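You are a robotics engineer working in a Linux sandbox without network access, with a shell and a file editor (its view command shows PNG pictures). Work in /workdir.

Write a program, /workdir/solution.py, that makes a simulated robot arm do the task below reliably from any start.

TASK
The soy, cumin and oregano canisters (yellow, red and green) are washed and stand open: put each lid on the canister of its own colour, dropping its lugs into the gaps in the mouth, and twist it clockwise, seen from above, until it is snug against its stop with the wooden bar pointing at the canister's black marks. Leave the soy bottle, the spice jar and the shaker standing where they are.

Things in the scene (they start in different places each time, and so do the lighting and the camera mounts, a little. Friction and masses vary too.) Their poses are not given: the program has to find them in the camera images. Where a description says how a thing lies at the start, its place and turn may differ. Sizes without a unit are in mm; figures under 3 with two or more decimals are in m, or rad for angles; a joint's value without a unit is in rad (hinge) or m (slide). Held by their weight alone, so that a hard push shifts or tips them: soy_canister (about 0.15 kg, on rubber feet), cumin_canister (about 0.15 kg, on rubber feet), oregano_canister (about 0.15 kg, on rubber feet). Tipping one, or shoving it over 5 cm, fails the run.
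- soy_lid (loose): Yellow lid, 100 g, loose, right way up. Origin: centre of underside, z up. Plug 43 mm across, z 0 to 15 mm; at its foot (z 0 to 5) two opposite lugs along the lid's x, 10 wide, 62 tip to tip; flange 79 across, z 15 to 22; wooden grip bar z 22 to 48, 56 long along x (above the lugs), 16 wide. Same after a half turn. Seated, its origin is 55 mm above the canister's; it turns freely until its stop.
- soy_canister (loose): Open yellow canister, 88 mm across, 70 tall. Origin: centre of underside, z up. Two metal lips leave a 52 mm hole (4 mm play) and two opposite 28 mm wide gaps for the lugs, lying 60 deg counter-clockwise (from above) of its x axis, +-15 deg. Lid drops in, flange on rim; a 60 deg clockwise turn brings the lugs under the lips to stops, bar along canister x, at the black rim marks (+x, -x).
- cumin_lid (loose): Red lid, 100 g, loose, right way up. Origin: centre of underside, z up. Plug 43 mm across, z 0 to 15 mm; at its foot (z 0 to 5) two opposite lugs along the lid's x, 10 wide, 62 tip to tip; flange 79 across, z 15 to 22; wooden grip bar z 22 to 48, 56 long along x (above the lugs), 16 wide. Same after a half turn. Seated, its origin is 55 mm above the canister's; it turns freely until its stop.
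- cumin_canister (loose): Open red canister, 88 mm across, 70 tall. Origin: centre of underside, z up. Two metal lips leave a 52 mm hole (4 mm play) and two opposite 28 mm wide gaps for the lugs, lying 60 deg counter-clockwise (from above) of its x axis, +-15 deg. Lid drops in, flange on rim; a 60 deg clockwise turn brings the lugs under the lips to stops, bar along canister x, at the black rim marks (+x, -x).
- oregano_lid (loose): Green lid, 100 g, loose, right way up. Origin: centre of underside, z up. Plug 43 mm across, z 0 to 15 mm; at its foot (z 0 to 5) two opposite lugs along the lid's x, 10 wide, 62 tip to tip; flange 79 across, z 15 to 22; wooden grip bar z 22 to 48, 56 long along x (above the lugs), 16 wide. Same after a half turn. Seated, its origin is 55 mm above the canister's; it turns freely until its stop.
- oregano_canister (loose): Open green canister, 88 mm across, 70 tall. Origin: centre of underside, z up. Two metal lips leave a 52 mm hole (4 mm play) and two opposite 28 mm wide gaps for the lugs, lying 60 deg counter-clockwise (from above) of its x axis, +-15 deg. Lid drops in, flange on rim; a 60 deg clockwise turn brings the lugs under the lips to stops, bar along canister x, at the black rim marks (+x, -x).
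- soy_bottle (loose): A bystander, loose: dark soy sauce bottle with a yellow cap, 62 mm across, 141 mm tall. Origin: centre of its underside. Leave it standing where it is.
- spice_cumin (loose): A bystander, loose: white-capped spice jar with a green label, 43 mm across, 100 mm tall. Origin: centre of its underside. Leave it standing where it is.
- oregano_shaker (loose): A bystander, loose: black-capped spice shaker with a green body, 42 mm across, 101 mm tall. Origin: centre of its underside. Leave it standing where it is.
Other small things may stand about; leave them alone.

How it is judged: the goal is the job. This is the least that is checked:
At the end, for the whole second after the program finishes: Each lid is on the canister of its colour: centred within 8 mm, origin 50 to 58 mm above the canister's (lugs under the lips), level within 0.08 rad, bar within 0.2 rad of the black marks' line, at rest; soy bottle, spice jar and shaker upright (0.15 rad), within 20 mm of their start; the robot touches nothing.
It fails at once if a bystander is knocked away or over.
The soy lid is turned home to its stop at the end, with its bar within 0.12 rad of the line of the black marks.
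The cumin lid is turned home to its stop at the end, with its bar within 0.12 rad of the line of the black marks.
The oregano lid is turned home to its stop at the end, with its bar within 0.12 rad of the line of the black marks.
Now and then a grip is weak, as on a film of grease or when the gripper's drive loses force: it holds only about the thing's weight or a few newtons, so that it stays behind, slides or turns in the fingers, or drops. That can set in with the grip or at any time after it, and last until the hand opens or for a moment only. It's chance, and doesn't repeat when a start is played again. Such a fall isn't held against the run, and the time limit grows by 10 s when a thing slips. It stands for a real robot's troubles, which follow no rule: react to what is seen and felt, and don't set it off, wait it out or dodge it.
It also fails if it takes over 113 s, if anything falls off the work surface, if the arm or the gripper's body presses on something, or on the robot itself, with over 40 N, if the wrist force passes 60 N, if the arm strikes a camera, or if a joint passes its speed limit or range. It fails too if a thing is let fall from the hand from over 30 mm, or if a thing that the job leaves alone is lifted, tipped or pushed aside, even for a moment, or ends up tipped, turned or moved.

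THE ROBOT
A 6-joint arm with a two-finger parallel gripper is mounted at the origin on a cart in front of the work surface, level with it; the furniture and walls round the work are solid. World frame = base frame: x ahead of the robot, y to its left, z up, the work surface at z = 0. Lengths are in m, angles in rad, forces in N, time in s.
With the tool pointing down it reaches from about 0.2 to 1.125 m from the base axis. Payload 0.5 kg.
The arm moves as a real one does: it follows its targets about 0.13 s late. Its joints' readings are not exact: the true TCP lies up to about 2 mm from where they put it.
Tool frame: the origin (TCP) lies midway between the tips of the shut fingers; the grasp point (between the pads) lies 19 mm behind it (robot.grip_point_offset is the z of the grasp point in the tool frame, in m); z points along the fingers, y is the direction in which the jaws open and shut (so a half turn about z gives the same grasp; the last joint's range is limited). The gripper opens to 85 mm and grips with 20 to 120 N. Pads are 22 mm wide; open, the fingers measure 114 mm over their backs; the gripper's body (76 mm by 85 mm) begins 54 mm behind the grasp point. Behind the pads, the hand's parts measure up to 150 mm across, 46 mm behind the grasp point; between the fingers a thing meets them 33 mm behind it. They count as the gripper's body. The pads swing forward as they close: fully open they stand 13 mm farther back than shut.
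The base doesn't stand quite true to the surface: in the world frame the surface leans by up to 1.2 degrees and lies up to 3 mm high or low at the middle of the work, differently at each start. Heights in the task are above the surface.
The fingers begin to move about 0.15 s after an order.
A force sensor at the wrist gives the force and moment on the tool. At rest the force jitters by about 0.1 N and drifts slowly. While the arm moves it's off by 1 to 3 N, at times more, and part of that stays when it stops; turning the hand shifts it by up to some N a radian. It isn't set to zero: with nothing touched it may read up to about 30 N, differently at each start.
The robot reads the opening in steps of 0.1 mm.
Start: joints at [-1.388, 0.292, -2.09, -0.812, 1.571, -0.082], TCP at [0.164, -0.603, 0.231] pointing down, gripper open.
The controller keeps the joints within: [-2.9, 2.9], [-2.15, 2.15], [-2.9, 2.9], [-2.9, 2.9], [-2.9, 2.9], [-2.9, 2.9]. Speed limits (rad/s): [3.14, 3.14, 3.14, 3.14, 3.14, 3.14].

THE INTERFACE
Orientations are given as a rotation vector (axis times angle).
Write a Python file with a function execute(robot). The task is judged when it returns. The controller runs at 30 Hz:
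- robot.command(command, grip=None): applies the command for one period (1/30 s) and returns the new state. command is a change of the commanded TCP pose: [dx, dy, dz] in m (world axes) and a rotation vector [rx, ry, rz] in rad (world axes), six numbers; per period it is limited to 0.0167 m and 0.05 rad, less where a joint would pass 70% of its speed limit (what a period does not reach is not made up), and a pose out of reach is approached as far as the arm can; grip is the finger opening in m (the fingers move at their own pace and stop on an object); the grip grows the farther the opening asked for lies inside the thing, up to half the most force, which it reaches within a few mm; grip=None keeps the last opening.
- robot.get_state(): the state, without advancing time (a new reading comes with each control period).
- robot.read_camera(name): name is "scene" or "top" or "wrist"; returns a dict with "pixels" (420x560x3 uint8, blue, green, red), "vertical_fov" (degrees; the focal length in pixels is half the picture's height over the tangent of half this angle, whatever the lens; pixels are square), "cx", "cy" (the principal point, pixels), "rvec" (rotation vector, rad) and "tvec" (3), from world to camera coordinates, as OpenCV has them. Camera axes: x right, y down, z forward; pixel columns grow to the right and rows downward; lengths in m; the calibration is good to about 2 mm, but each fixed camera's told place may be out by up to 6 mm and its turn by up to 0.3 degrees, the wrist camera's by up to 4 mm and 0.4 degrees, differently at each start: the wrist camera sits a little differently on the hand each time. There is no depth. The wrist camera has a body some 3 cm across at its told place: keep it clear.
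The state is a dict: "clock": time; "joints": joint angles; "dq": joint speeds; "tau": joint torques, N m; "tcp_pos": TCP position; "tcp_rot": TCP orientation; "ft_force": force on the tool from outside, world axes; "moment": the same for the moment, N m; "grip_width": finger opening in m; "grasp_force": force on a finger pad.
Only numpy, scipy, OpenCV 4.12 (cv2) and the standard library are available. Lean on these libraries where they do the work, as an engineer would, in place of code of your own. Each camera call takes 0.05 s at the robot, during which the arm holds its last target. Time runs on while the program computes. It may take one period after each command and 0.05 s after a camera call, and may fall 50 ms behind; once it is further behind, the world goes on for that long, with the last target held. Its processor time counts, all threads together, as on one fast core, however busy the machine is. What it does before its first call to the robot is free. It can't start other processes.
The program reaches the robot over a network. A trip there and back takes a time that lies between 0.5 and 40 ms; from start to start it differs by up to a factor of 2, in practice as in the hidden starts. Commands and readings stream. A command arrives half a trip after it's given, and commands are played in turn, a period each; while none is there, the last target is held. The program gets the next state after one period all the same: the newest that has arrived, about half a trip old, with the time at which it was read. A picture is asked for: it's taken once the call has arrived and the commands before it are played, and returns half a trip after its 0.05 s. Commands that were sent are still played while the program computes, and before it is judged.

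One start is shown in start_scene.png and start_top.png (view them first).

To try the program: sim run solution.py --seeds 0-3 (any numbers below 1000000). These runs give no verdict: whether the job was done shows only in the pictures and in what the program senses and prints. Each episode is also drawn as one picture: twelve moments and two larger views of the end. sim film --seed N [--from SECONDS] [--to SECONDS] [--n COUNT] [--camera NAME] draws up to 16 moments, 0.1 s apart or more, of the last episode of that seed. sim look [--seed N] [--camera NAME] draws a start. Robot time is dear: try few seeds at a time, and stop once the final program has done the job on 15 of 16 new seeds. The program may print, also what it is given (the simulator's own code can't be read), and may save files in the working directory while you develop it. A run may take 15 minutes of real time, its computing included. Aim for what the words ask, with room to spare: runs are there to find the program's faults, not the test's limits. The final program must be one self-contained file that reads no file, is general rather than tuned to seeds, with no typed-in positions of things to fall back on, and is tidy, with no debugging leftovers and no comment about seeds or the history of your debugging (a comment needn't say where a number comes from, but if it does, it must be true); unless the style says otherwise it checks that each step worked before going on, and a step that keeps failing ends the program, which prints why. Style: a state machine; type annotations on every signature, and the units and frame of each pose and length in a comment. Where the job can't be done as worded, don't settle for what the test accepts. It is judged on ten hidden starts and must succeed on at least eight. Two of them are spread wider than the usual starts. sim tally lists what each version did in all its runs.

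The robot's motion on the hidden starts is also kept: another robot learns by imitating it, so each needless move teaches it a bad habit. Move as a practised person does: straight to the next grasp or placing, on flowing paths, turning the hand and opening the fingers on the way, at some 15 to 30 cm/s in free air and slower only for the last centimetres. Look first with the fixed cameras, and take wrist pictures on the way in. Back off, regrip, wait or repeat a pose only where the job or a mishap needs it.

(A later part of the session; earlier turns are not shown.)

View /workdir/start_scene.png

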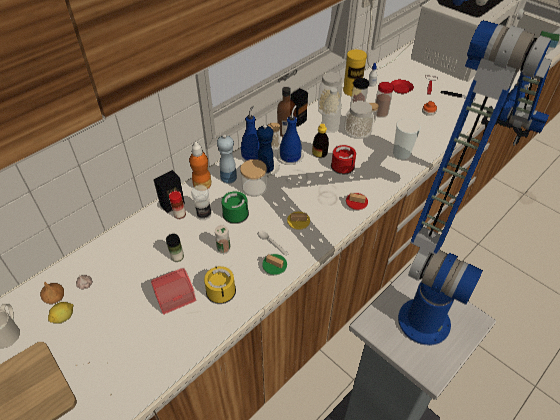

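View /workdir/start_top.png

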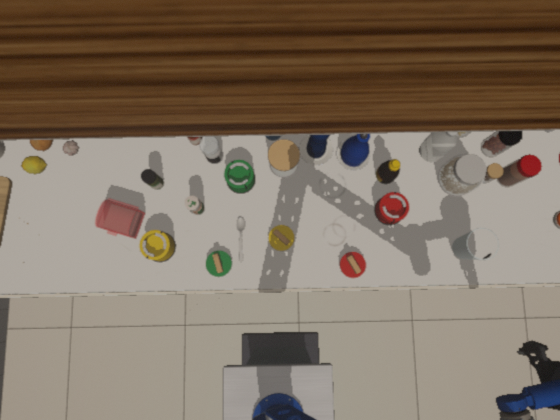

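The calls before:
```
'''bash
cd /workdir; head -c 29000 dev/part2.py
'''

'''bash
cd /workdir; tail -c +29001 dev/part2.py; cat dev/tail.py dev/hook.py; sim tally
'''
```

```text


# ------------------------------------------------------------------ motion
PERIOD = 1 / 30
CRUISE_SPEED = 0.28              # m/s in free air
ACCELERATION = 0.7               # m/s^2, along and across the path
CREEP_SPEED = 0.070              # m/s as the fingers come down round the bar
ENTRY_SPEED = 0.045              # m/s as the lid comes down on the canister
TOUCH_SPEED = 0.014              # m/s at contact
TURN_SPEED = 1.15                # rad/s of the hand
WRIST_RANGE = 2.6                # rad of the last joint that plans may use
SHOULDER_OFFSET = 0.052          # m from the base axis to the plane of the arm
START_TARGET = np.array([0.164, -0.603, 0.231])  # m, world: the TCP's first target, which the arm sags below
DOWN = np.diag([1.0, -1.0, -1.0])  # axes of a tool that points down, at yaw 0


class Failure(Exception):
    """The job cannot go on; the message says why."""


def ease(u: Array) -> Array:
    """A smooth rise from 0 to 1 as u goes from 0 to 1."""
    u = np.clip(u, 0.0, 1.0)
    return u * u * (3 - 2 * u)


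def wrist_angle(p: Array, yaw: float) -> float:
    """The last joint (rad) with the tool pointing down at p (m, world) at a yaw (rad, world)."""
    base = np.arctan2(p[1], p[0]) - np.arcsin(SHOULDER_OFFSET / np.hypot(p[0], p[1]))
    return float(base - yaw)


def arch(start: Pose, goal: Pose, turn: float, height: float, rise: float, end_speed: float,
         creep: float = 0.0) -> list[Pose]:
    """Tool poses (world), one a period: up, across at a height (m, world) and down, corners rounded.

    The hand goes straight up for `rise` (m), turns by `turn` (rad) about world z while it crosses,
    covers the last `creep` (m) at CREEP_SPEED at most, and arrives going down at end_speed (m/s).
    """
    across = np.r_[goal.p[:2] - start.p[:2], 0.0]
    span = float(np.linalg.norm(across))
    lead = across * min(0.5, 0.09 / max(span, 1e-6))
    height = max(height, start.p[2], goal.p[2])
    over_start, over_goal = np.r_[start.p[:2], height], np.r_[goal.p[:2], height]
    risen = np.r_[start.p[:2], min(start.p[2] + rise, height)]
    sinking = np.r_[goal.p[:2], max(goal.p[2], height - 0.07)]
    t = np.linspace(0, 1, 40)[:, None]
    corners = [(1 - t) ** 2 * a + 2 * t * (1 - t) * b + t ** 2 * c for a, b, c in
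               ((risen, over_start, over_start + lead), (over_goal - lead, over_goal, sinking))]
    knots = np.vstack([start.p, *corners, goal.p])
    along = np.r_[0, np.cumsum(np.linalg.norm(np.diff(knots, axis=0), axis=1) + 1e-7)]
    s, ds = np.linspace(0, along[-1], 300, retstep=True)
    points = np.column_stack([np.interp(s, along, axis) for axis in knots.T])
    turned = ease((s - along[1]) / max(along[-2] - along[1] - 0.015, 0.6 * (along[-2] - along[1])))

    bend = np.linalg.norm(np.gradient(np.gradient(points, ds, axis=0), ds, axis=0), axis=1)
    bend = np.minimum(cv2.blur(bend[None], (15, 1))[0], 100.0)
    speed = np.minimum(CRUISE_SPEED, np.sqrt(ACCELERATION / (bend + 1e-6)))
    speed = np.minimum(speed, TURN_SPEED / (abs(turn) * np.gradient(turned, ds) + 1e-6))
    speed = np.minimum(speed, np.hypot(end_speed, np.sqrt(0.6 * ACCELERATION * (s[-1] - s))))
    speed = np.where(s > s[-1] - creep, np.minimum(speed, CREEP_SPEED), speed)
    speed[0] = 0.0
    speed = np.sqrt((speed ** 2 + 2 * ACCELERATION * np.abs(s[:, None] - s)).min(axis=1))
    times = np.r_[0, np.cumsum(2 * ds / (speed[1:] + speed[:-1]))]

    ticks = np.linspace(0, times[-1], int(np.ceil(times[-1] / PERIOD)) + 1)[1:]
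    lean = Pose(goal.p, matrix((0, 0, turn)) @ start.R).step_to(goal)[3:]
    places = np.column_stack([np.interp(ticks, times, axis) for axis in points.T])
    return [Pose(p, matrix(lean * u) @ matrix((0, 0, turn * u)) @ start.R)
            for p, u in zip(places, np.interp(ticks, times, turned))]


def bent(path: list[Pose], goal: Pose) -> list[Pose]:
    """The path (tool poses, world), eased over to end at another goal."""
    step = path[-1].step_to(goal)
    shares = ease(np.arange(1, len(path) + 1) / min(len(path), 12))
    return [pose.moved(step * share) for pose, share in zip(path, shares)]


class Arm:
    """Streams tool poses (world) to the robot and keeps its newest readings."""

    def __init__(self, robot: Any) -> None:
        self.robot = robot
        self.state = robot.get_state()
        self.wish = self.tool        # where the tool was last asked to be
        if np.linalg.norm(self.tool.p - START_TARGET) < 0.003:
            self.wish = Pose(START_TARGET, self.tool.R)
        self.sent = self.wish        # the controller's target
        self.loads = [self.raw_load] * 30
        self.unloaded = self.raw_load
        self.velocity = np.zeros(3)  # m/s of the TCP, world

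    @property
    def tool(self) -> Pose:
        """The tool's pose (world) by the joints' readings."""
        return Pose(np.array(self.state["tcp_pos"]), matrix(self.state["tcp_rot"]))

    @property
    def opening(self) -> float:
        """The fingers' opening (m)."""
        return float(self.state["grip_width"])

    @property
    def raw_load(self) -> Array:
        return np.r_[self.state["ft_force"], self.state["moment"]]

    def load(self, periods: int) -> Array:
        """Force (N) and moment (N m) on the tool, world axes, not zeroed, over the last periods."""
        return np.mean(self.loads[-periods:], axis=0)

    def step(self, wish: Pose, opening: float | None = None, stiff: bool = False) -> None:
        """Ask for a tool pose (world) and an opening (m) for one period.

        The joints stick over a few mm; stiff leans against the tool's level error to free them.
        """
        self.wish, target = wish, wish
        if stiff:
            target = Pose(wish.p + np.clip(1.5 * (wish.p - self.tool.p), -0.003, 0.003) * (1, 1, 0), wish.R)
        move = self.sent.step_to(target)
        move /= max(1.0, np.linalg.norm(move[:3]) / 0.014, np.linalg.norm(move[3:]) / 0.046)
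        self.sent = self.sent.moved(move)
        before, self.state = self.state, self.robot.command(move, opening)
        elapsed = self.state["clock"] - before["clock"]
        if elapsed > 0.01:
            self.velocity = (np.array(self.state["tcp_pos"]) - before["tcp_pos"]) / elapsed
        self.loads = self.loads[1:] + [self.raw_load]

    def bumped(self) -> bool:
        """Whether the force on the tool has just jumped by more than motion explains."""
        return bool(np.linalg.norm((self.load(2) - np.median(self.loads[-12:], axis=0))[:3]) > 8.0)

    def wait_for(self, done: Callable[[], bool], timeout: float, opening: float | None = None) -> bool:
        """Hold the pose, asking for an opening (m), until done or the timeout (s)."""
        for _ in range(int(timeout / PERIOD)):
            self.step(self.wish, opening, stiff=True)
            if done():
                return True
        return False

    def glide(self, goal: Pose, speed: float, opening: float | None = None, guarded: bool = False) -> bool:
        """Go straight to a tool pose (world) at a mean speed (m/s).  If guarded, back off from a bump."""
        start, step = self.wish, self.wish.step_to(goal)
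        duration = max(np.linalg.norm(step[:3]) / speed, 1.5 * np.linalg.norm(step[3:]) / TURN_SPEED, 0.2)
        for share in ease(np.linspace(0, 1, int(duration / PERIOD) + 1)[1:]):
            self.step(start.moved(step * share), opening)
            if guarded and self.bumped():
                self.glide(self.tool.raised(0.05), 0.1)
                return False
        return True

    def lower(self, contact: Pose, gate_z: float = -np.inf) -> None:
        """Go down on the line through a tool pose (world) until the load bears, which is expected there.

        Friction in the joints leaves the tool a few mm off its line after a fast move, so it slows
        down above gate_z (m, world) for as long as that lasts.
        """
        self.unloaded = self.load(8)
        start, aside = self.wish, self.wish.step_to(contact) * (1, 1, 0, 1, 1, 1)
        z = start.p[2]
        for tick in range(int(6 / PERIOD)):
            if self.load(2)[2] - self.unloaded[2] > 3.2 or z < contact.p[2] - 0.014:
                break
            pace = np.interp(z - contact.p[2], (0.001, 0.007), (TOUCH_SPEED, ENTRY_SPEED))
            if self.tool.p[2] > gate_z and tick < 2 / PERIOD:
                off_line = np.hypot(*(self.tool.p - contact.p)[:2])
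                pace *= max(np.clip((z - gate_z) / 0.004, 0, 1), np.interp(off_line, (0.001, 0.002), (1, 0)))
            z -= pace * PERIOD
            self.step(start.moved(aside * ease((tick + 1) / 7)).raised(z - start.p[2]), stiff=True)
        self.wish = self.wish.raised(self.tool.p[2] - z)


# ------------------------------------------------------------------ the job
GRIP_Z = 0.030                   # m, lid frame: the TCP in a grasp, fingertips above the flange
GRASP = Pose(np.array([0.0, 0.0, GRIP_Z]), DOWN)   # the tool in the lid's frame
OPEN = 0.042                     # m between the pads as they pass the bar
TRAVEL_Z = 0.160                 # m, world: the lowest point of hand and lid clears the soy bottle
AIM_Z = CAN_HEIGHT + 0.033       # m, canister frame: the lid's origin at the last picture before it goes in
SHUTTER = 0.013                  # s by which a wrist picture is older than its told pose, give or take as much
OVERTURN = (0.04, 0.15)          # rad turned past the marks if the stop is felt, and at most if it is not
FIRM_GRIP = 35.0                 # N on a pad; a sound grip has 60
LOOKOUT_Z = 0.22                 # m, world: the TCP when seeking a lost lid
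WORK_CENTRE = np.array([0.55, 0.0])  # m, world: the middle of the arm's reach ahead
UNSURE_Z = 0.008                 # m by which the hand stops short of a lid whose height is unsure
PINCH = np.array([0.0, -0.0285, 0.0185])  # m, lid frame: the TCP on the raised flange of a toppled lid
LEAN = np.radians(28)            # of the hand, to one side as it takes that lid and to the other as it lets go
MAX_MISHAPS = 6                  # for one lid


class State(Enum):
    SURVEY = auto()
    CHOOSE = auto()
    APPROACH = auto()
    GRASP = auto()
    CARRY = auto()
    INSERT = auto()
    TWIST = auto()
    RELEASE = auto()
    REAIM = auto()
    SET_DOWN = auto()
    FIND_LID = auto()
    RIGHT_LID = auto()
    WITHDRAW = auto()
    DONE = auto()


@dataclass
class Thing:
    """A lid or a canister."""
    shape: Shape
    hue: float
    surveyed: Pose                       # world, by a fixed camera
    seen: Estimate | None = None         # world, by the wrist camera
    survey_error: Array | None = None    # m, world: seen less surveyed, while it stood at its start
    moved: bool = False


@dataclass
class Pair:
    """A lid and its canister."""
    name: str
    lid: Thing
    canister: Thing
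    mishaps: int = 0


class Job:
    """The state machine.  Each state's method does one step, checks it and returns the next state."""

    def __init__(self, robot: Any) -> None:
        self.robot = robot
        self.arm = Arm(robot)
        self.things: list[Thing] = []
        self.todo: list[Pair] = []
        self.pair: Pair
        self.camera_shift = np.zeros(3)   # m, tool frame: true less told place of the wrist camera
        self.camera_mount: Pose           # the wrist camera's told pose, tool frame
        self.held: Pose | None = None     # the lid in the hand, tool frame
        self.toppled: Pose                # world: the toppled frame of a lid that lies bar down
        self.stop_felt = False
        self.home_yaw = 0.0               # rad, world: the end of the marks' line the tool's x will face

    def run(self) -> None:
        steps = {State.SURVEY: self.survey, State.CHOOSE: self.choose, State.APPROACH: self.approach,
                 State.GRASP: self.grasp, State.CARRY: self.carry, State.INSERT: self.insert,
                 State.TWIST: self.twist, State.RELEASE: self.release, State.REAIM: self.reaim,
                 State.SET_DOWN: self.set_down, State.FIND_LID: self.find_lid,
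                 State.RIGHT_LID: self.right_lid, State.WITHDRAW: self.withdraw}
        state = State.SURVEY
        while state is not State.DONE:
            state = steps[state]()

    def mishap(self, what: str, then: State) -> State:
        """Report a step that failed and go on to the remedy, unless this lid has had too many."""
        self.pair.mishaps += 1
        if self.pair.mishaps > MAX_MISHAPS:
            raise Failure(f"the {self.pair.name} lid keeps failing; last: {what}")
        print(f"{self.pair.name} lid: {what}")
        return then

    # ---- seeing
    def wrist_view(self) -> tuple[View, Pose]:
        """A wrist picture with the hand masked, and the tool's pose (world) when it was taken."""
        shot = self.robot.read_camera("wrist")
        tool = camera_pose(shot) @ self.camera_mount.inv()
        view = View.of(shot, tool.R @ self.camera_shift)
        view.blur = self.arm.velocity * SHUTTER
        view.blockers = [tool.apply(solid) for solid in hand_solids(self.robot.get_state()["grip_width"])]
        return view, tool

    def with_backdrop(self, view: View) -> View:
        """The view made ready for seeking the lid, which may show against its own canister."""
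        return replace(view, backdrop=[self.expect(self.pair.canister).pose.apply(CAN_BODY.vertices)])

    def expect(self, thing: Thing) -> Estimate:
        """Where a thing is believed to be (world).

        If only a fixed camera has seen it, that camera's error is taken from the things the wrist
        camera has seen since, as a shift and a slope (Gaussian process regression).
        """
        if thing.seen is not None:
            return thing.seen
        known = [other for other in self.things if other.survey_error is not None]
        places = np.array([other.surveyed.p[:2] for other in (thing, *known)]) - WORK_CENTRE
        kernel = 0.006 ** 2 + 0.012 ** 2 * places @ places.T + 0.002 ** 2 * np.eye(len(places))
        gains = np.linalg.solve(kernel[1:, 1:], kernel[1:, 0])
        shift = gains @ np.reshape([other.survey_error for other in known], (-1, 3))
        spread = float(np.sqrt(kernel[0, 0] - gains @ kernel[1:, 0]))
        return Estimate.of(Pose(thing.surveyed.p + shift, thing.surveyed.R), spread, spread, 0.008, 0.05)

    def observe(self, view: View, thing: Thing, least: float) -> bool:
        """Update a thing's pose from a wrist view that shows at least `least` (m) of its outline."""
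        prior = self.expect(thing).loosened(0.002, 0.001, 0.01).smeared(view.blur)
        prior = replace(prior, pose=Pose(prior.pose.p + view.blur, prior.pose.R))
        top = prior.pose.apply(np.array([0, 0, thing.shape[0].vertices[:, 2].max()]))
        pixel = project(view.projection, top[None])[0]
        if np.any(pixel < -30) or np.any(pixel > np.array(view.pixels.shape[1::-1]) + 30):
            return False
        score, start = Patch(view, thing.hue, top, 0.09, 0.0015).match(thing.shape, prior.pose, 0.02, 0.1)
        if score < 0.6:
            return False
        fit, share, length = refine(view, thing.hue, thing.shape, prior, start, 0.0006, (0.005, 0.003, 0.002, 0.002))
        if share < 0.7 or length < least:
            return False
        fit = replace(fit, pose=Pose(fit.pose.p - view.blur, fit.pose.R)).smeared(view.blur)
        thing.seen = fit
        if not thing.moved and length > 0.2:
            thing.survey_error = fit.pose.p - thing.surveyed.p
        return True

    def observe_held(self, view: View, tool: Pose) -> bool:
        """Update the lid's pose in the hand from a wrist view taken at a tool pose (world)."""
        view, start = self.with_backdrop(view), tool @ self.held
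        for tilt in (0.004, 0.3):
            prior = Estimate.of(start, 0.003, 0.006, tilt, 0.03)
            fit, share, length = refine(view, self.pair.lid.hue, LID, prior, start, 0.0006,
                                        (0.007, 0.004, 0.002, 0.002))
            if share > 0.75 and length > 0.05:
                self.held = tool.inv() @ fit.pose
                return True
        return False

    def observe_canister(self, view: View, tool: Pose, least: float) -> bool:
        """Like `observe` for the canister in hand's way, with the held lid masked."""
        flange = (tool @ self.held).apply(cylinder(FLANGE_RADIUS + 0.002, FLANGE_Z))
        return self.observe(replace(view, blockers=[*view.blockers, flange]), self.pair.canister, least)

    # ---- planning
    def plan_yaws(self, pair: Pair, yaw: float) -> tuple[float, float, float]:
        """From a tool yaw: the least total turning, and its grasp yaw and home yaw (rad, world, unwrapped)."""
        lid, canister = self.expect(pair.lid).pose, self.expect(pair.canister).pose
        halves = np.pi * np.arange(-1, 2)
        return min((abs(grasp - yaw) + 1.01 * abs(home + GAP_YAW - grasp), grasp, home)
                   for grasp in fold(lid.yaw) + halves for home in fold(canister.yaw) + halves
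                   if abs(wrist_angle(lid.p, grasp)) < WRIST_RANGE
                   and abs(wrist_angle(canister.p, home + GAP_YAW / 2)) < WRIST_RANGE - GAP_YAW / 2)

    def hand_yaw(self) -> float:
        """The yaw (rad, world) asked of the tool, unwrapped as the last joint has it."""
        rough = wrist_angle(self.arm.tool.p, 0.0) - self.arm.state["joints"][5]
        return rough + (self.arm.wish.yaw - rough + np.pi) % (2 * np.pi) - np.pi

    def lies_on_something(self) -> bool:
        """Whether the lid has fallen on or against something, where pictures tell its height poorly."""
        lid = self.expect(self.pair.lid).pose
        return self.pair.lid.moved and (lid.tilt > 0.1 or lid.p[2] > self.mouth().p[2] + 0.02)

    def grasp_pose(self, yaw: float) -> Pose:
        """The tool pose (world) that grasps the lid with the tool's yaw (rad, world) nearest the given one."""
        lid = self.expect(self.pair.lid).pose
        if lid.tilt < 0.06:
            lid = level(lid.p, lid.yaw)
        if self.lies_on_something():
            lid = lid.raised(UNSURE_Z)
        return lid @ level((0, 0, 0), 0.0 if np.cos(lid.yaw - yaw) > 0 else np.pi) @ GRASP

    def mouth(self) -> Pose:
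        """The canister's frame (world), levelled about its rim, with x at the mark that the tool will face."""
        pose = self.expect(self.pair.canister).pose
        rim = pose.apply(np.array([0.0, 0.0, CAN_HEIGHT]))
        return level(rim, self.home_yaw + fold(pose.yaw - self.home_yaw)).raised(-CAN_HEIGHT)

    def tool_over_gaps(self, z: float) -> Pose:
        """The tool pose (world) that holds the lugs over the gaps, lid's origin at z (m, canister frame)."""
        return self.mouth() @ level((0, 0, z), GAP_YAW) @ self.held.inv()

    def holding(self) -> bool:
        return self.arm.opening > 0.010

    def lid_is_in_mouth(self, lid: Pose) -> bool:
        """Whether a lid at this pose (world) has its lugs below the lips."""
        inside = self.mouth().inv() @ lid
        return bool(np.hypot(*inside.p[:2]) < 0.008 and inside.p[2] < SEAT_Z + 0.0095 and inside.tilt < 0.08)

    # ---- states
    def survey(self) -> State:
        """Calibrate the wrist camera on the fingertips, and find every thing with the fixed cameras."""
        shot = self.robot.read_camera("wrist")
        self.camera_mount = self.arm.tool.inv() @ camera_pose(shot)
        self.camera_shift = wrist_camera_shift(shot, self.arm.tool, self.arm.opening)
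        if np.linalg.norm(self.camera_shift) > 0.009:
            print("the fingertips were not found: using the wrist camera's told place")
            self.camera_shift = np.zeros(3)
        views: dict[str, View] = {}

        def find(name: str, kind: str, shape: Shape) -> Thing:
            for camera in ("top", "scene"):
                if camera not in views:
                    views[camera] = View.of(self.robot.read_camera(camera), np.zeros(3))
                view = views[camera]
                hits = search(view, HUES[name], shape, WORK_CENTRE, 0.6, [0.0])
                if hits and hits[0][0] > 0.6:
                    pose = sharpen(view, HUES[name], shape, hits[0][1])
                    fit, _, _ = refine(view, HUES[name], shape, Estimate.of(pose, 0.01, 1e-4, 1e-4, 0.03), pose,
                                       0.0015, (0.004, 0.004))
                    self.things.append(Thing(shape, HUES[name], fit.pose))
                    return self.things[-1]
            raise Failure(f"neither fixed camera shows the {name} {kind}")

        pairs = [Pair(name, find(name, "lid", LID), find(name, "canister", CANISTER)) for name in HUES]

        def travel(order: Sequence[Pair]) -> float:
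            stops = [self.arm.tool.p] + [pair.canister.surveyed.p for pair in order]
            return sum(np.linalg.norm((pair.lid.surveyed.p - stop)[:2]) for pair, stop in zip(order, stops))

        self.todo = list(min(itertools.permutations(pairs), key=travel))
        return State.CHOOSE

    def choose(self) -> State:
        if not self.todo:
            return State.WITHDRAW
        self.pair = self.todo.pop(0)
        return State.APPROACH

    def approach(self) -> State:
        """Go to the lid with the fingers open, correcting the aim by wrist pictures on the way down."""
        arm, lid = self.arm, self.pair.lid
        _, grasp_yaw, self.home_yaw = self.plan_yaws(self.pair, self.hand_yaw())
        goal = self.grasp_pose(grasp_yaw)
        turn = grasp_yaw - self.hand_yaw()
        seen = np.hypot(*(goal.p - arm.wish.p)[:2]) < 0.008 and abs(turn) < 0.2   # just found, right below
        look_heights = [] if seen else [0.10, 0.022]  # m above the grasp
        path = arch(arm.wish, goal, turn, 0.0 if seen else TRAVEL_Z + 0.005, 0.02, 0.02, creep=0.032)
        while path:
            arm.step(path.pop(0), OPEN, stiff=not look_heights)
            left = arm.wish.p - goal.p
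            if left[2] < 0.06 and arm.velocity[2] < 0.005 and len(look_heights) < 2 and arm.bumped():
                arm.glide(arm.wish.raised(0.05), 0.1)
                return self.mishap("the fingers met something on the way down", State.FIND_LID)
            if look_heights and np.hypot(*left[:2]) < 0.03 and left[2] < look_heights[0]:
                look_heights.pop(0)
                view, _ = self.wrist_view()
                seen |= self.observe(self.with_backdrop(view), lid, 0.10)
                if look_heights:
                    self.observe(view, self.pair.canister, 0.2)
                elif not seen:
                    return self.mishap("is not where it was expected", State.FIND_LID)
                goal = self.grasp_pose(grasp_yaw)
                path = bent(path, goal)
        if self.lies_on_something():
            self.feel_for_flange()
        return State.GRASP

    def feel_for_flange(self) -> None:
        """Touch the flange with the open fingertips to learn its height, and rise to the grasp."""
        arm, lid = self.arm, self.pair.lid
        depth = GRIP_Z - FLANGE_Z[1] + pad_setback(OPEN)
        arm.lower(arm.wish.raised(-depth - UNSURE_Z))
        grasp = arm.wish.raised(depth)
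        lid.seen = replace(lid.seen, pose=lid.seen.pose.raised((grasp @ GRASP.inv()).p[2] - lid.seen.pose.p[2]))
        arm.glide(grasp, 0.03)

    def grasp(self) -> State:
        """Shut the fingers on the bar and check the opening and the force."""
        arm, lid = self.arm, self.pair.lid
        arm.unloaded = arm.load(4)
        firm = arm.wait_for(lambda: arm.state["grasp_force"] > FIRM_GRIP and arm.opening < 0.018, 0.9, 0.0)
        lid.moved = True
        if not self.holding() or arm.opening > 0.020:
            return self.mishap("the fingers missed the bar", State.FIND_LID)
        if not firm:
            arm.wait_for(lambda: arm.opening > 0.024, 0.6, 0.026)
            return self.mishap("the grip is weak", State.GRASP)
        pose = self.expect(lid).pose
        offset = arm.tool.inv().apply(pose.p)
        self.held = Pose(offset * (1, 0, 1), DOWN)    # the pads centre and square the bar
        if self.lid_is_in_mouth(pose):
            return State.TWIST
        return State.REAIM if np.linalg.norm((pose.p - self.mouth().p)[:2]) < 0.09 else State.CARRY

    def lift_path(self, goal: Pose, end_speed: float) -> list[Pose]:
        """Tool poses (world) that take the lid up and over to a goal, turning it to suit the gaps."""
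        turn = self.home_yaw + fold(goal.yaw - GAP_YAW - self.home_yaw) + GAP_YAW - self.hand_yaw()
        rise = max(0.07 + GRIP_Z - self.arm.wish.p[2], 0.025)
        return arch(self.arm.wish, goal, turn, TRAVEL_Z + GRIP_Z, rise, end_speed)

    def carry(self) -> State:
        """Bring the lid over the gaps, measuring it in the hand and the canister on the way in."""
        arm = self.arm
        path = self.lift_path(self.tool_over_gaps(AIM_Z), ENTRY_SPEED)
        picked_at = self.expect(self.pair.lid).pose.p
        looked, hold_known = False, True
        while path:
            arm.step(path.pop(0))
            if not self.holding():
                return self.lost()
            if arm.state["grasp_force"] < FIRM_GRIP:
                hold_known = False
                if np.hypot(*(arm.wish.p - picked_at)[:2]) < 0.01 and not looked:
                    return self.mishap("the grip has gone weak", State.SET_DOWN)
            if not path or (not looked and np.hypot(*(arm.tool.p - path[-1].p)[:2]) < 0.095):
                looked = True
                view, tool = self.wrist_view()
                hold_known |= self.observe_held(view, tool)
                self.observe_canister(view, tool, 0.06)
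                if path:
                    path = bent(path, self.tool_over_gaps(AIM_Z))
        if not hold_known or self.pair.canister.seen is None:
            return self.mishap("no clear sight of the lid and the canister", State.REAIM)
        return State.INSERT

    def lost(self) -> State:
        """Note where the lid left the fingers."""
        lid = self.arm.tool @ self.held
        self.pair.lid.seen = Estimate.of(level((*lid.p[:2], self.mouth().p[2]), lid.yaw), 0.05, 0.02, 0.1, 1.0)
        return self.mishap("slipped out of the fingers", State.FIND_LID)

    def insert(self) -> State:
        """Lower the lid until it bears, and check that it does so with the flange on the rim."""
        self.arm.lower(self.tool_over_gaps(SEAT_Z), self.tool_over_gaps(CAN_HEIGHT + 0.001).p[2])
        if not self.holding():
            return self.lost()
        if not self.lid_is_in_mouth(self.arm.tool @ self.held):
            return self.mishap("stopped short of its seat", State.REAIM)
        return State.TWIST

    def twist(self) -> State:
        """Turn the lid clockwise about its own axis to the marks, and on until the stop is felt."""
        arm = self.arm
        lid = arm.wish @ self.held
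        to_marks = fold(lid.yaw - self.mouth().yaw - GAP_YAW / 2) + GAP_YAW / 2
        turned = speed = 0.0
        self.stop_felt = False
        while turned < to_marks + OVERTURN[0 if self.stop_felt else 1]:
            braking = np.sqrt(0.25 ** 2 + 6.0 * max(to_marks - turned, 0.0))
            speed = min(speed + 4.0 * PERIOD, TURN_SPEED, braking)
            turned += speed * PERIOD
            arm.step(lid.moved(np.array([0, 0, 0, 0, 0, -turned])) @ self.held.inv(), stiff=True)
            sliding = np.median([load[5] for load in arm.loads[-16:-4]])
            torque = arm.load(2)[5]
            if turned > to_marks - 0.03 and torque - sliding > 0.04:
                self.stop_felt = True
            if torque - arm.unloaded[5] > 0.6:        # N m: the lid will go no further
                break
        return State.RELEASE

    def release(self) -> State:
        """Open the fingers and check in a wrist picture that the lid is seated with its bar on the marks."""
        arm, pair = self.arm, self.pair
        if arm.tool.p[2] < self.mouth().p[2] + SEAT_Z + FLANGE_Z[1] + 0.004:
            arm.glide(arm.wish.raised(0.005), 0.015)  # fingertips that rest on the flange would drag the lid
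        if not arm.wait_for(lambda: arm.opening > OPEN - 0.012, 1.0, OPEN):
            raise Failure("the fingers do not open")
        view, tool = self.wrist_view()
        lid, self.held = tool @ self.held, None
        lid = level((*lid.p[:2], self.mouth().p[2] + SEAT_Z), lid.yaw)
        reaches = (0.007, 0.004, 0.003, 0.002)
        bar, bar_share, _ = refine(replace(view, backdrop=[lid.apply(FLANGE.vertices)]), pair.lid.hue, [BAR],
                                   Estimate.of(lid, 0.004, 0.008, 0.008, 0.2), lid, 0.0006, reaches)
        cover = [lid.apply(cylinder(FLANGE_RADIUS - 0.004, FLANGE_Z)), lid.apply(BAR.vertices)]
        view, canister = replace(view, blockers=view.blockers + cover), lid.raised(-SEAT_Z)
        body, body_share, _ = refine(view, pair.lid.hue, [CAN_BODY],
                                     Estimate.of(canister, 0.004, 0.002, 0.008, 1e-4), canister, 0.0006, reaches)
        mark =
```

```text
find_mark(view, pair.lid.hue, body.pose)
        if min(bar_share, body_share) < 0.65 or mark is None:
            if not self.stop_felt:
                return self.mishap("can be neither seen nor felt at its stop", State.FIND_LID)
            print(f"{pair.name} lid: felt at its stop, though the picture is unclear")
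            return State.CHOOSE
        pair.lid.seen, pair.canister.moved = bar, True
        pair.canister.seen = Estimate.of(body.pose @ level((0, 0, 0), mark), 0.001, 0.002, 0.008, 0.02)
        inside = self.mouth().inv() @ bar.pose
        short = fold(inside.yaw)
        lug_gap = short - abs(inside.p[1]) / LUG_REACH     # rad: off centre, one lug meets its stop early
        print('   DBG', round(short,3), round(lug_gap,3), self.stop_felt, inside.p * 1000, round(bar_share,2), round(body_share,2))
        if short < -0.1 or not (self.stop_felt or self.lid_is_in_mouth(bar.pose)):
            return self.mishap("is not seated", State.FIND_LID)
        if short > 0.07 or lug_gap > 0.03:
            arm.glide(Pose(np.r_[self.mouth().p[:2], arm.wish.p[2]], arm.wish.R), 0.01)
            return self.mishap(f"is {short:.2f} rad short of its stop", State.GRASP)
        print(f"{pair.name} lid: home, bar {short:+.3f} rad from the marks")
        return State.CHOOSE

    def reaim(self) -> State:
        """Back off to where the wrist camera sees both the held lid and the whole canister."""
        for pose in self.lift_path(self.tool_over_gaps(TRAVEL_Z) @ level((-0.075, 0, 0), 0.0), 0.01):
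            self.arm.step(pose)
            if not self.holding():
                return self.lost()
        view, tool = self.wrist_view()
        if not self.observe_held(view, tool):
            return self.mishap("does not lie in the hand as it should", State.SET_DOWN)
        canister = self.pair.canister
        canister.seen, canister.moved = self.expect(canister).loosened(0.01, 0.003, 0.1), True
        if not self.observe_canister(view, tool, 0.25):
            hits = search(view, canister.hue, CANISTER, canister.seen.pose.p, 0.12, [canister.seen.pose.p[2]])
            if hits:
                canister.seen = replace(canister.seen, pose=sharpen(view, canister.hue, CANISTER, hits[0][1]))
            if not self.observe_canister(view, tool, 0.25):
                raise Failure(f"the wrist camera cannot make out the {self.pair.name} canister")
        return State.CARRY

    def set_down(self) -> State:
        """Put the lid back on the counter where it was picked up, or else where it first lay."""
        arm, lid = self.arm, self.pair.lid
        spot = self.expect(lid).pose.p
        if np.hypot(*(spot - self.mouth().p)[:2]) < 0.09 or spot[2] > self.mouth().p[2] + 0.015:
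            spot = lid.surveyed.p
        resting = Pose(spot + (0, 0, GRIP_Z), matrix((0, 0, arm.wish.yaw)) @ DOWN)
        height = 0.0 if np.hypot(*(spot - arm.wish.p)[:2]) < 0.02 else TRAVEL_Z + GRIP_Z
        goal = resting.raised(np.clip(max(arm.wish.p[2], height) - resting.p[2] - 0.005, 0.0, 0.025))
        for pose in arch(arm.wish, goal, 0.0, height, 0.03, ENTRY_SPEED):
            arm.step(pose)
            if not self.holding():
                return self.lost()
        arm.lower(resting)
        lid.seen = Estimate.of(resting @ GRASP.inv(), 0.005, 0.005, 0.01, 0.1)
        return State.FIND_LID

    def find_lid(self) -> State:
        """Seek a lid that is not where it should be: from here, from above it, then with the arm drawn back."""
        arm = self.arm
        self.held, self.pair.lid.moved = None, True
        since = arm.state["clock"]
        arm.wait_for(lambda: arm.opening > OPEN - 0.003 and arm.state["clock"] > since + 0.6, 1.0, OPEN)
        for attempt in range(3):
            if attempt == 2:
                self.hover_over(np.array([0.32, arm.wish.p[1]]))
            if attempt > 0:
                self.hover_over(self.guess_lid() - 0.05 * arm.wish.R[:2, 0])
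            view, tool = self.wrist_view()
            if self.spot_upright(view, tool):
                return State.APPROACH
            if self.spot_toppled(view, tool):
                return State.RIGHT_LID
        raise Failure(f"the {self.pair.name} lid is lost, or lies in a way that cannot be grasped")

    def hover_over(self, place: Array) -> None:
        """Take the empty hand to the lookout height over a place (m, world x and y)."""
        goal = level((*place, LOOKOUT_Z), self.arm.wish.yaw) @ Pose(np.zeros(3), DOWN)
        for pose in arch(self.arm.wish, goal, 0.0, LOOKOUT_Z, max(0.11 - self.arm.wish.p[2], 0.0), 0.01):
            self.arm.step(pose, OPEN)

    def guess_lid(self) -> Array:
        """The lid's place (m, world x and y) by a fixed camera, or else the last one known."""
        lid = self.pair.lid
        last = self.expect(lid).pose.p
        canister = self.mouth().apply(cylinder(CAN_RADIUS + 0.008, (0.0, CAN_HEIGHT)))
        for camera in ("top", "scene"):
            view = replace(View.of(self.robot.read_camera(camera), np.zeros(3)), blockers=[canister])
            hits = [hit for shape in (LID, TOPPLED_LID) for hit in search(view, lid.hue, shape, last, 0.35, [0.0])]
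            places = [pose.p[:2] for score, pose in hits if score > 0.66]
            if places:
                return min(places, key=lambda place: np.linalg.norm(place - last[:2]))
        return last[:2]

    def spot_upright(self, view: View, tool: Pose) -> bool:
        """Search a wrist view for the lid with its bar up: on the counter or on something, level or leaning."""
        lid, view = self.pair.lid, self.with_backdrop(view)
        heights = self.mouth().p[2] + np.array([0.0, 0.025, SEAT_Z, CAN_HEIGHT + 0.005])
        hits = [pose for score, pose in search(view, lid.hue, LID, tool.p, 0.25, heights)[:5] if score > 0.5]
        starts = [Estimate.of(pose, 0.02, 0.03, tilt, 0.3)
                  for pose in (*hits, self.expect(lid).pose) for tilt in (0.015, 0.4)]
        fit = best_fit(view, lid.hue, LID, starts, 0.13)
        if fit is None or fit.pose.tilt > 0.7:
            return False
        lid.seen = fit
        return True

    def spot_toppled(self, view: View, tool: Pose, known: Sequence[Pose] = ()) -> bool:
        """Search a wrist view for the lid lying bar down on the counter, also near known poses (world)."""
        lid = self.pair.lid
        view = replace(view, blockers=[*view.blockers, self.mouth().apply(cylinder(CAN_RADIUS + 0.004, (0, CAN_HEIGHT)))])
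        hits = search(view, lid.hue, TOPPLED_LID, tool.p, 0.25, [self.mouth().p[2]], 2 * np.pi)
        poses = [pose @ level((0, 0, 0), turn) for score, pose in hits[:2] if score > 0.5 for turn in (0, np.pi)]
        fit = best_fit(view, lid.hue, TOPPLED_LID,
                       [Estimate.of(pose, 0.02, 0.005, 0.04, 0.4) for pose in (*known, *poses)], 0.09)
        if fit is None:
            return False
        self.toppled = fit.pose
        lid.seen = Estimate.of(level(fit.pose.p, fit.pose.yaw), 0.03, 0.01, 0.1, 1.0)
        return True

    def right_lid(self) -> State:
        """Pinch the raised flange of a toppled lid, stand it on edge leaning the other way, and let go.

        The hand leans as little as it can towards the back of the counter, where tall things stand.
        """
        arm, planned = self.arm, self.toppled
        raised_side = planned.R[0, 1]                 # > 0: it faces the back
        lean = LEAN * (1 - 0.5 * max(raised_side, 0.0))
        swing = -fold(planned.yaw) if raised_side < 0 else 0.0    # rad: makes the other way a sideways one
        facing = wrist_angle(planned.p, 0.0) - swing / 2
        yaw = facing + fold(planned.yaw - facing)

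        def hand(point: Array, lean: float, back: float, swing: float = 0.0) -> Pose:
            """The tool (world) aimed at a point (m, world) from `back` (m), leaning (rad) to the raised side."""
            along = self.toppled.yaw
            R = matrix((0, 0, along + swing)) @ matrix((-lean, 0, 0)) @ matrix((0, 0, yaw + fold(along - yaw) - along))
            return Pose(point + back * R[:, 2], R @ DOWN)

        def pinch(back: float) -> Pose:
            return hand((self.toppled @ TOPPLED).apply(PINCH), lean, back)

        for pose in arch(arm.wish, pinch(0.06), yaw - self.hand_yaw(), TRAVEL_Z, 0.02, 0.01):
            arm.step(pose, 0.028)
            if arm.bumped():
                arm.glide(arm.tool.raised(0.05), 0.1)
                raise Failure(f"the {self.pair.name} lid lies bar down, and there is no room to turn it over")
        arm.wait_for(lambda: np.linalg.norm(arm.velocity) < 0.01, 0.5)
        if not self.spot_toppled(*self.wrist_view(), [planned]):
            return self.mishap("lies bar down and is hard to make out", State.FIND_LID)
        if np.cos(self.toppled.yaw - planned.yaw) < 0.9:
            return self.mishap("leans another way than it seemed", State.RIGHT_LID)
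        if not arm.glide(pinch(0.0), 0.04, guarded=True):
            return self.mishap("lies bar down and the fingers cannot get at it", State.FIND_LID)
        if not arm.wait_for(lambda: arm.state["grasp_force"] > FIRM_GRIP and arm.opening > 0.003, 1.0, 0.0):
            arm.glide(pinch(0.06), 0.08, 0.028)
            return self.mishap("lies bar down and the pinch missed", State.FIND_LID)
        hang = FLANGE_RADIUS - PINCH[1]               # m from the TCP to the flange's far edge
        edge = (self.toppled @ level((0, 0, 0), swing)).apply(np.array([0.0, 0.028, 0.0]))
        standing = hand(edge, -LEAN, hang, swing)
        arm.glide(arm.wish.raised(0.04), 0.07)
        if not arm.glide(standing.raised(0.022), 0.07, guarded=True):
            raise Failure(f"there is no room to turn the {self.pair.name} lid over")
        if arm.opening > 0.003:
            arm.lower(standing.raised(0.004))
        arm.wait_for(lambda: arm.opening > 0.030, 1.0, 0.036)
        arm.glide(hand(edge, -LEAN, hang + 0.05, swing), 0.06)
        return self.mishap("had fallen bar down and was turned over", State.FIND_LID)

    def withdraw(self) -> State:
        """Lift the open fingers clear of the last lid."""
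        self.arm.glide(self.arm.wish.raised(0.07), 0.12, OPEN)
        return State.DONE


def camera_pose(shot: dict[str, Any]) -> Pose:
    """A camera's told pose (world) from its answer."""
    return Pose(np.ravel(shot["tvec"]).astype(float), matrix(shot["rvec"])).inv()


def execute(robot: Any) -> None:
    cv2.setNumThreads(1)
    try:
        Job(robot).run()
        print("all three lids are home")
    except Failure as why:
        print(f"stopped: {why}")


# ---- development harness
import pickle, time, os
_execute=execute
class Spy:
    def __init__(s,r): s.r=r;s.log=[];s.pics=[];s.tag='';s.job=None;s.hook=None
    def get_state(s): return s.r.get_state()
    def command(s,c,g=None):
        if s.hook: c,g=s.hook(s,c,g)
        st=s.r.command(c,g); s.log.append(dict(st,tag=s.tag,wish=s.job.arm.wish.p,wyaw=s.job.arm.wish.yaw,g=g)); return st
    def read_camera(s,n):
        c=s.r.read_camera(n); s.pics.append(dict(c,name=n,tag=s.tag,state=s.r.get_state())); return c
def execute(robot):
    np.set_printoptions(precision=2,suppress=True,linewidth=200)
    spy=Spy(robot); spy.hook=globals().get('HOOK')
    def wrap(n):
        f=getattr(Job,n)
        def g(self):
            spy.tag=n; spy.job=self; t=robot.get_state()['clock']; r=f(self)
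            if VERB or n=='insert': print(f'  [{t:.2f}] {n} -> {r.name}', self.camera_shift*1000 if n=='survey' else '', f'seat err {(self.mouth().inv()@self.arm.tool@self.held).p*1000-[0,0,55]}' if n=='insert' and self.held else '')
            return r
        setattr(Job,n,g)
    for st in State:
        if hasattr(Job,st.name.lower()): wrap(st.name.lower())
    global refine
    rf=refine; fits=[]
    def refine(view,hue,shape,prior,start,cell,reaches):
        r=rf(view,hue,shape,prior,start,cell,reaches)
        fits.append(dict(pic=len(spy.pics)-1,proj=view.projection,blockers=view.blockers,backdrop=view.backdrop,hue=hue,n=len(shape),p=r[0].pose.p,R=r[0].pose.R,share=r[1],length=r[2],d=prior.pose.step_to(r[0].pose),sd=np.sqrt(np.diag(r[0].cov)),tag=spy.tag))
        return r
    try: _execute(spy)
    finally:
        on=None;t0=0;pt=''
        for l in spy.log:
            if l['tag']=='grasp': t0=l['clock']
            w=l['tag'] in('carry','insert','twist','reaim','set_down') and l['grasp_force']<45
            if w and on is None: on=l; print(f"  WEAK at {l['clock']:.2f} in {l['tag']} {l['clock']-t0:.2f}s after grip",end='')
            if not w and on is not None: print(f" until {l['clock']:.2f} {l['tag']} lastF {pt}"); on=None
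            pt=round(l['grasp_force'])
        k=spy.pics[1]['tvec'] if len(spy.pics)>1 else [0]
        f='/workdir/dev/runs/%d.pkl'%(time.time()*100%1e9)
        pickle.dump((spy.log,spy.pics,fits),open(f,'wb')); print('saved',f)
VERB=False
class Drop:
    """emulates a slip: opens the fingers a little at a random share of each lid's first carry"""
    def __init__(s): s.done={}; s.n=0; s.rng=None
    def __call__(s,spy,c,g):
        j=spy.job
        if s.rng is None: s.rng=np.random.default_rng(int(abs(j.camera_shift[0])*1e8)+SALT)
        if spy.tag=='carry' and j.pair.name not in s.done:
            s.done[j.pair.name]=[s.rng.uniform(*SHARE),j.arm.wish.p.copy()]
        if spy.tag=='carry' and s.done[j.pair.name][0] is not None:
            sh,p0=s.done[j.pair.name]; m=j.mouth().p
            if np.hypot(*(j.arm.wish.p-p0)[:2])>sh*np.hypot(*(m-p0)[:2]):
                s.done[j.pair.name][0]=None; s.n=8; print('  INJECT',j.pair.name,round(sh,2),'left',np.hypot(*(j.arm.wish.p-m)[:2]).round(3))
        if s.n>0:
            s.n-=1
            if g is None: g=0.020 if s.n>3 else 0.0
        return c,g
HOOK=Drop(); SHARE=(0.3,0.99); SALT=0
version 1, dev/grab.py: 1 runs, on seeds 0; peak wrist force 0 N, highest fall 0 mm, largest shift of a thing to be left alone 1 mm
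version 2, dev/grab.py: 9 runs, on seeds 1-9; peak wrist force 0 N, highest fall 0 mm, largest shift of a thing to be left alone 1 mm
version 3, dev/explore.py: 1 runs, on seeds 0; peak wrist force 9 N, highest fall 0 mm, largest shift of a thing to be left alone 0 mm
version 4, dev/trial.py: 1 runs, on seeds 0; peak wrist force 10 N, highest fall 0 mm, largest shift of a thing to be left alone 0 mm
version 5, dev/trial.py: 2 runs, on seeds 0-1; peak wrist force 11 N, highest fall 0 mm, largest shift of a thing to be left alone 0 mm
version 6, dev/trial.py: 4 runs, on seeds 2-5; peak wrist force 15 N, highest fall 0 mm, largest shift of a thing to be left alone 0 mm
version 7, dev/drop.py: 4 runs, on seeds 6-9; peak wrist force 9 N, highest fall 82 mm, largest shift of a thing to be left alone 0 mm
version 8, dev/trial.py: 12 runs, on seeds 10-21; peak wrist force 32 N, highest fall 0 mm, largest shift of a thing to be left alone 0 mm
version 9, dev/trial.py: 2 runs, on seeds 15,19; peak wrist force 22 N, highest fall 0 mm, largest shift of a thing to be left alone 0 mm
version 10, dev/drop.py: 4 runs, on seeds 6-9; peak wrist force 63 N, highest fall 870 mm, largest shift of a thing to be left alone 0 mm
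version 11, dev/drop.py: 4 runs, on seeds 7,9-11; peak wrist force 17 N, highest fall 129 mm, largest shift of a thing to be left alone 2 mm
The program as it stands hasn't run.
```

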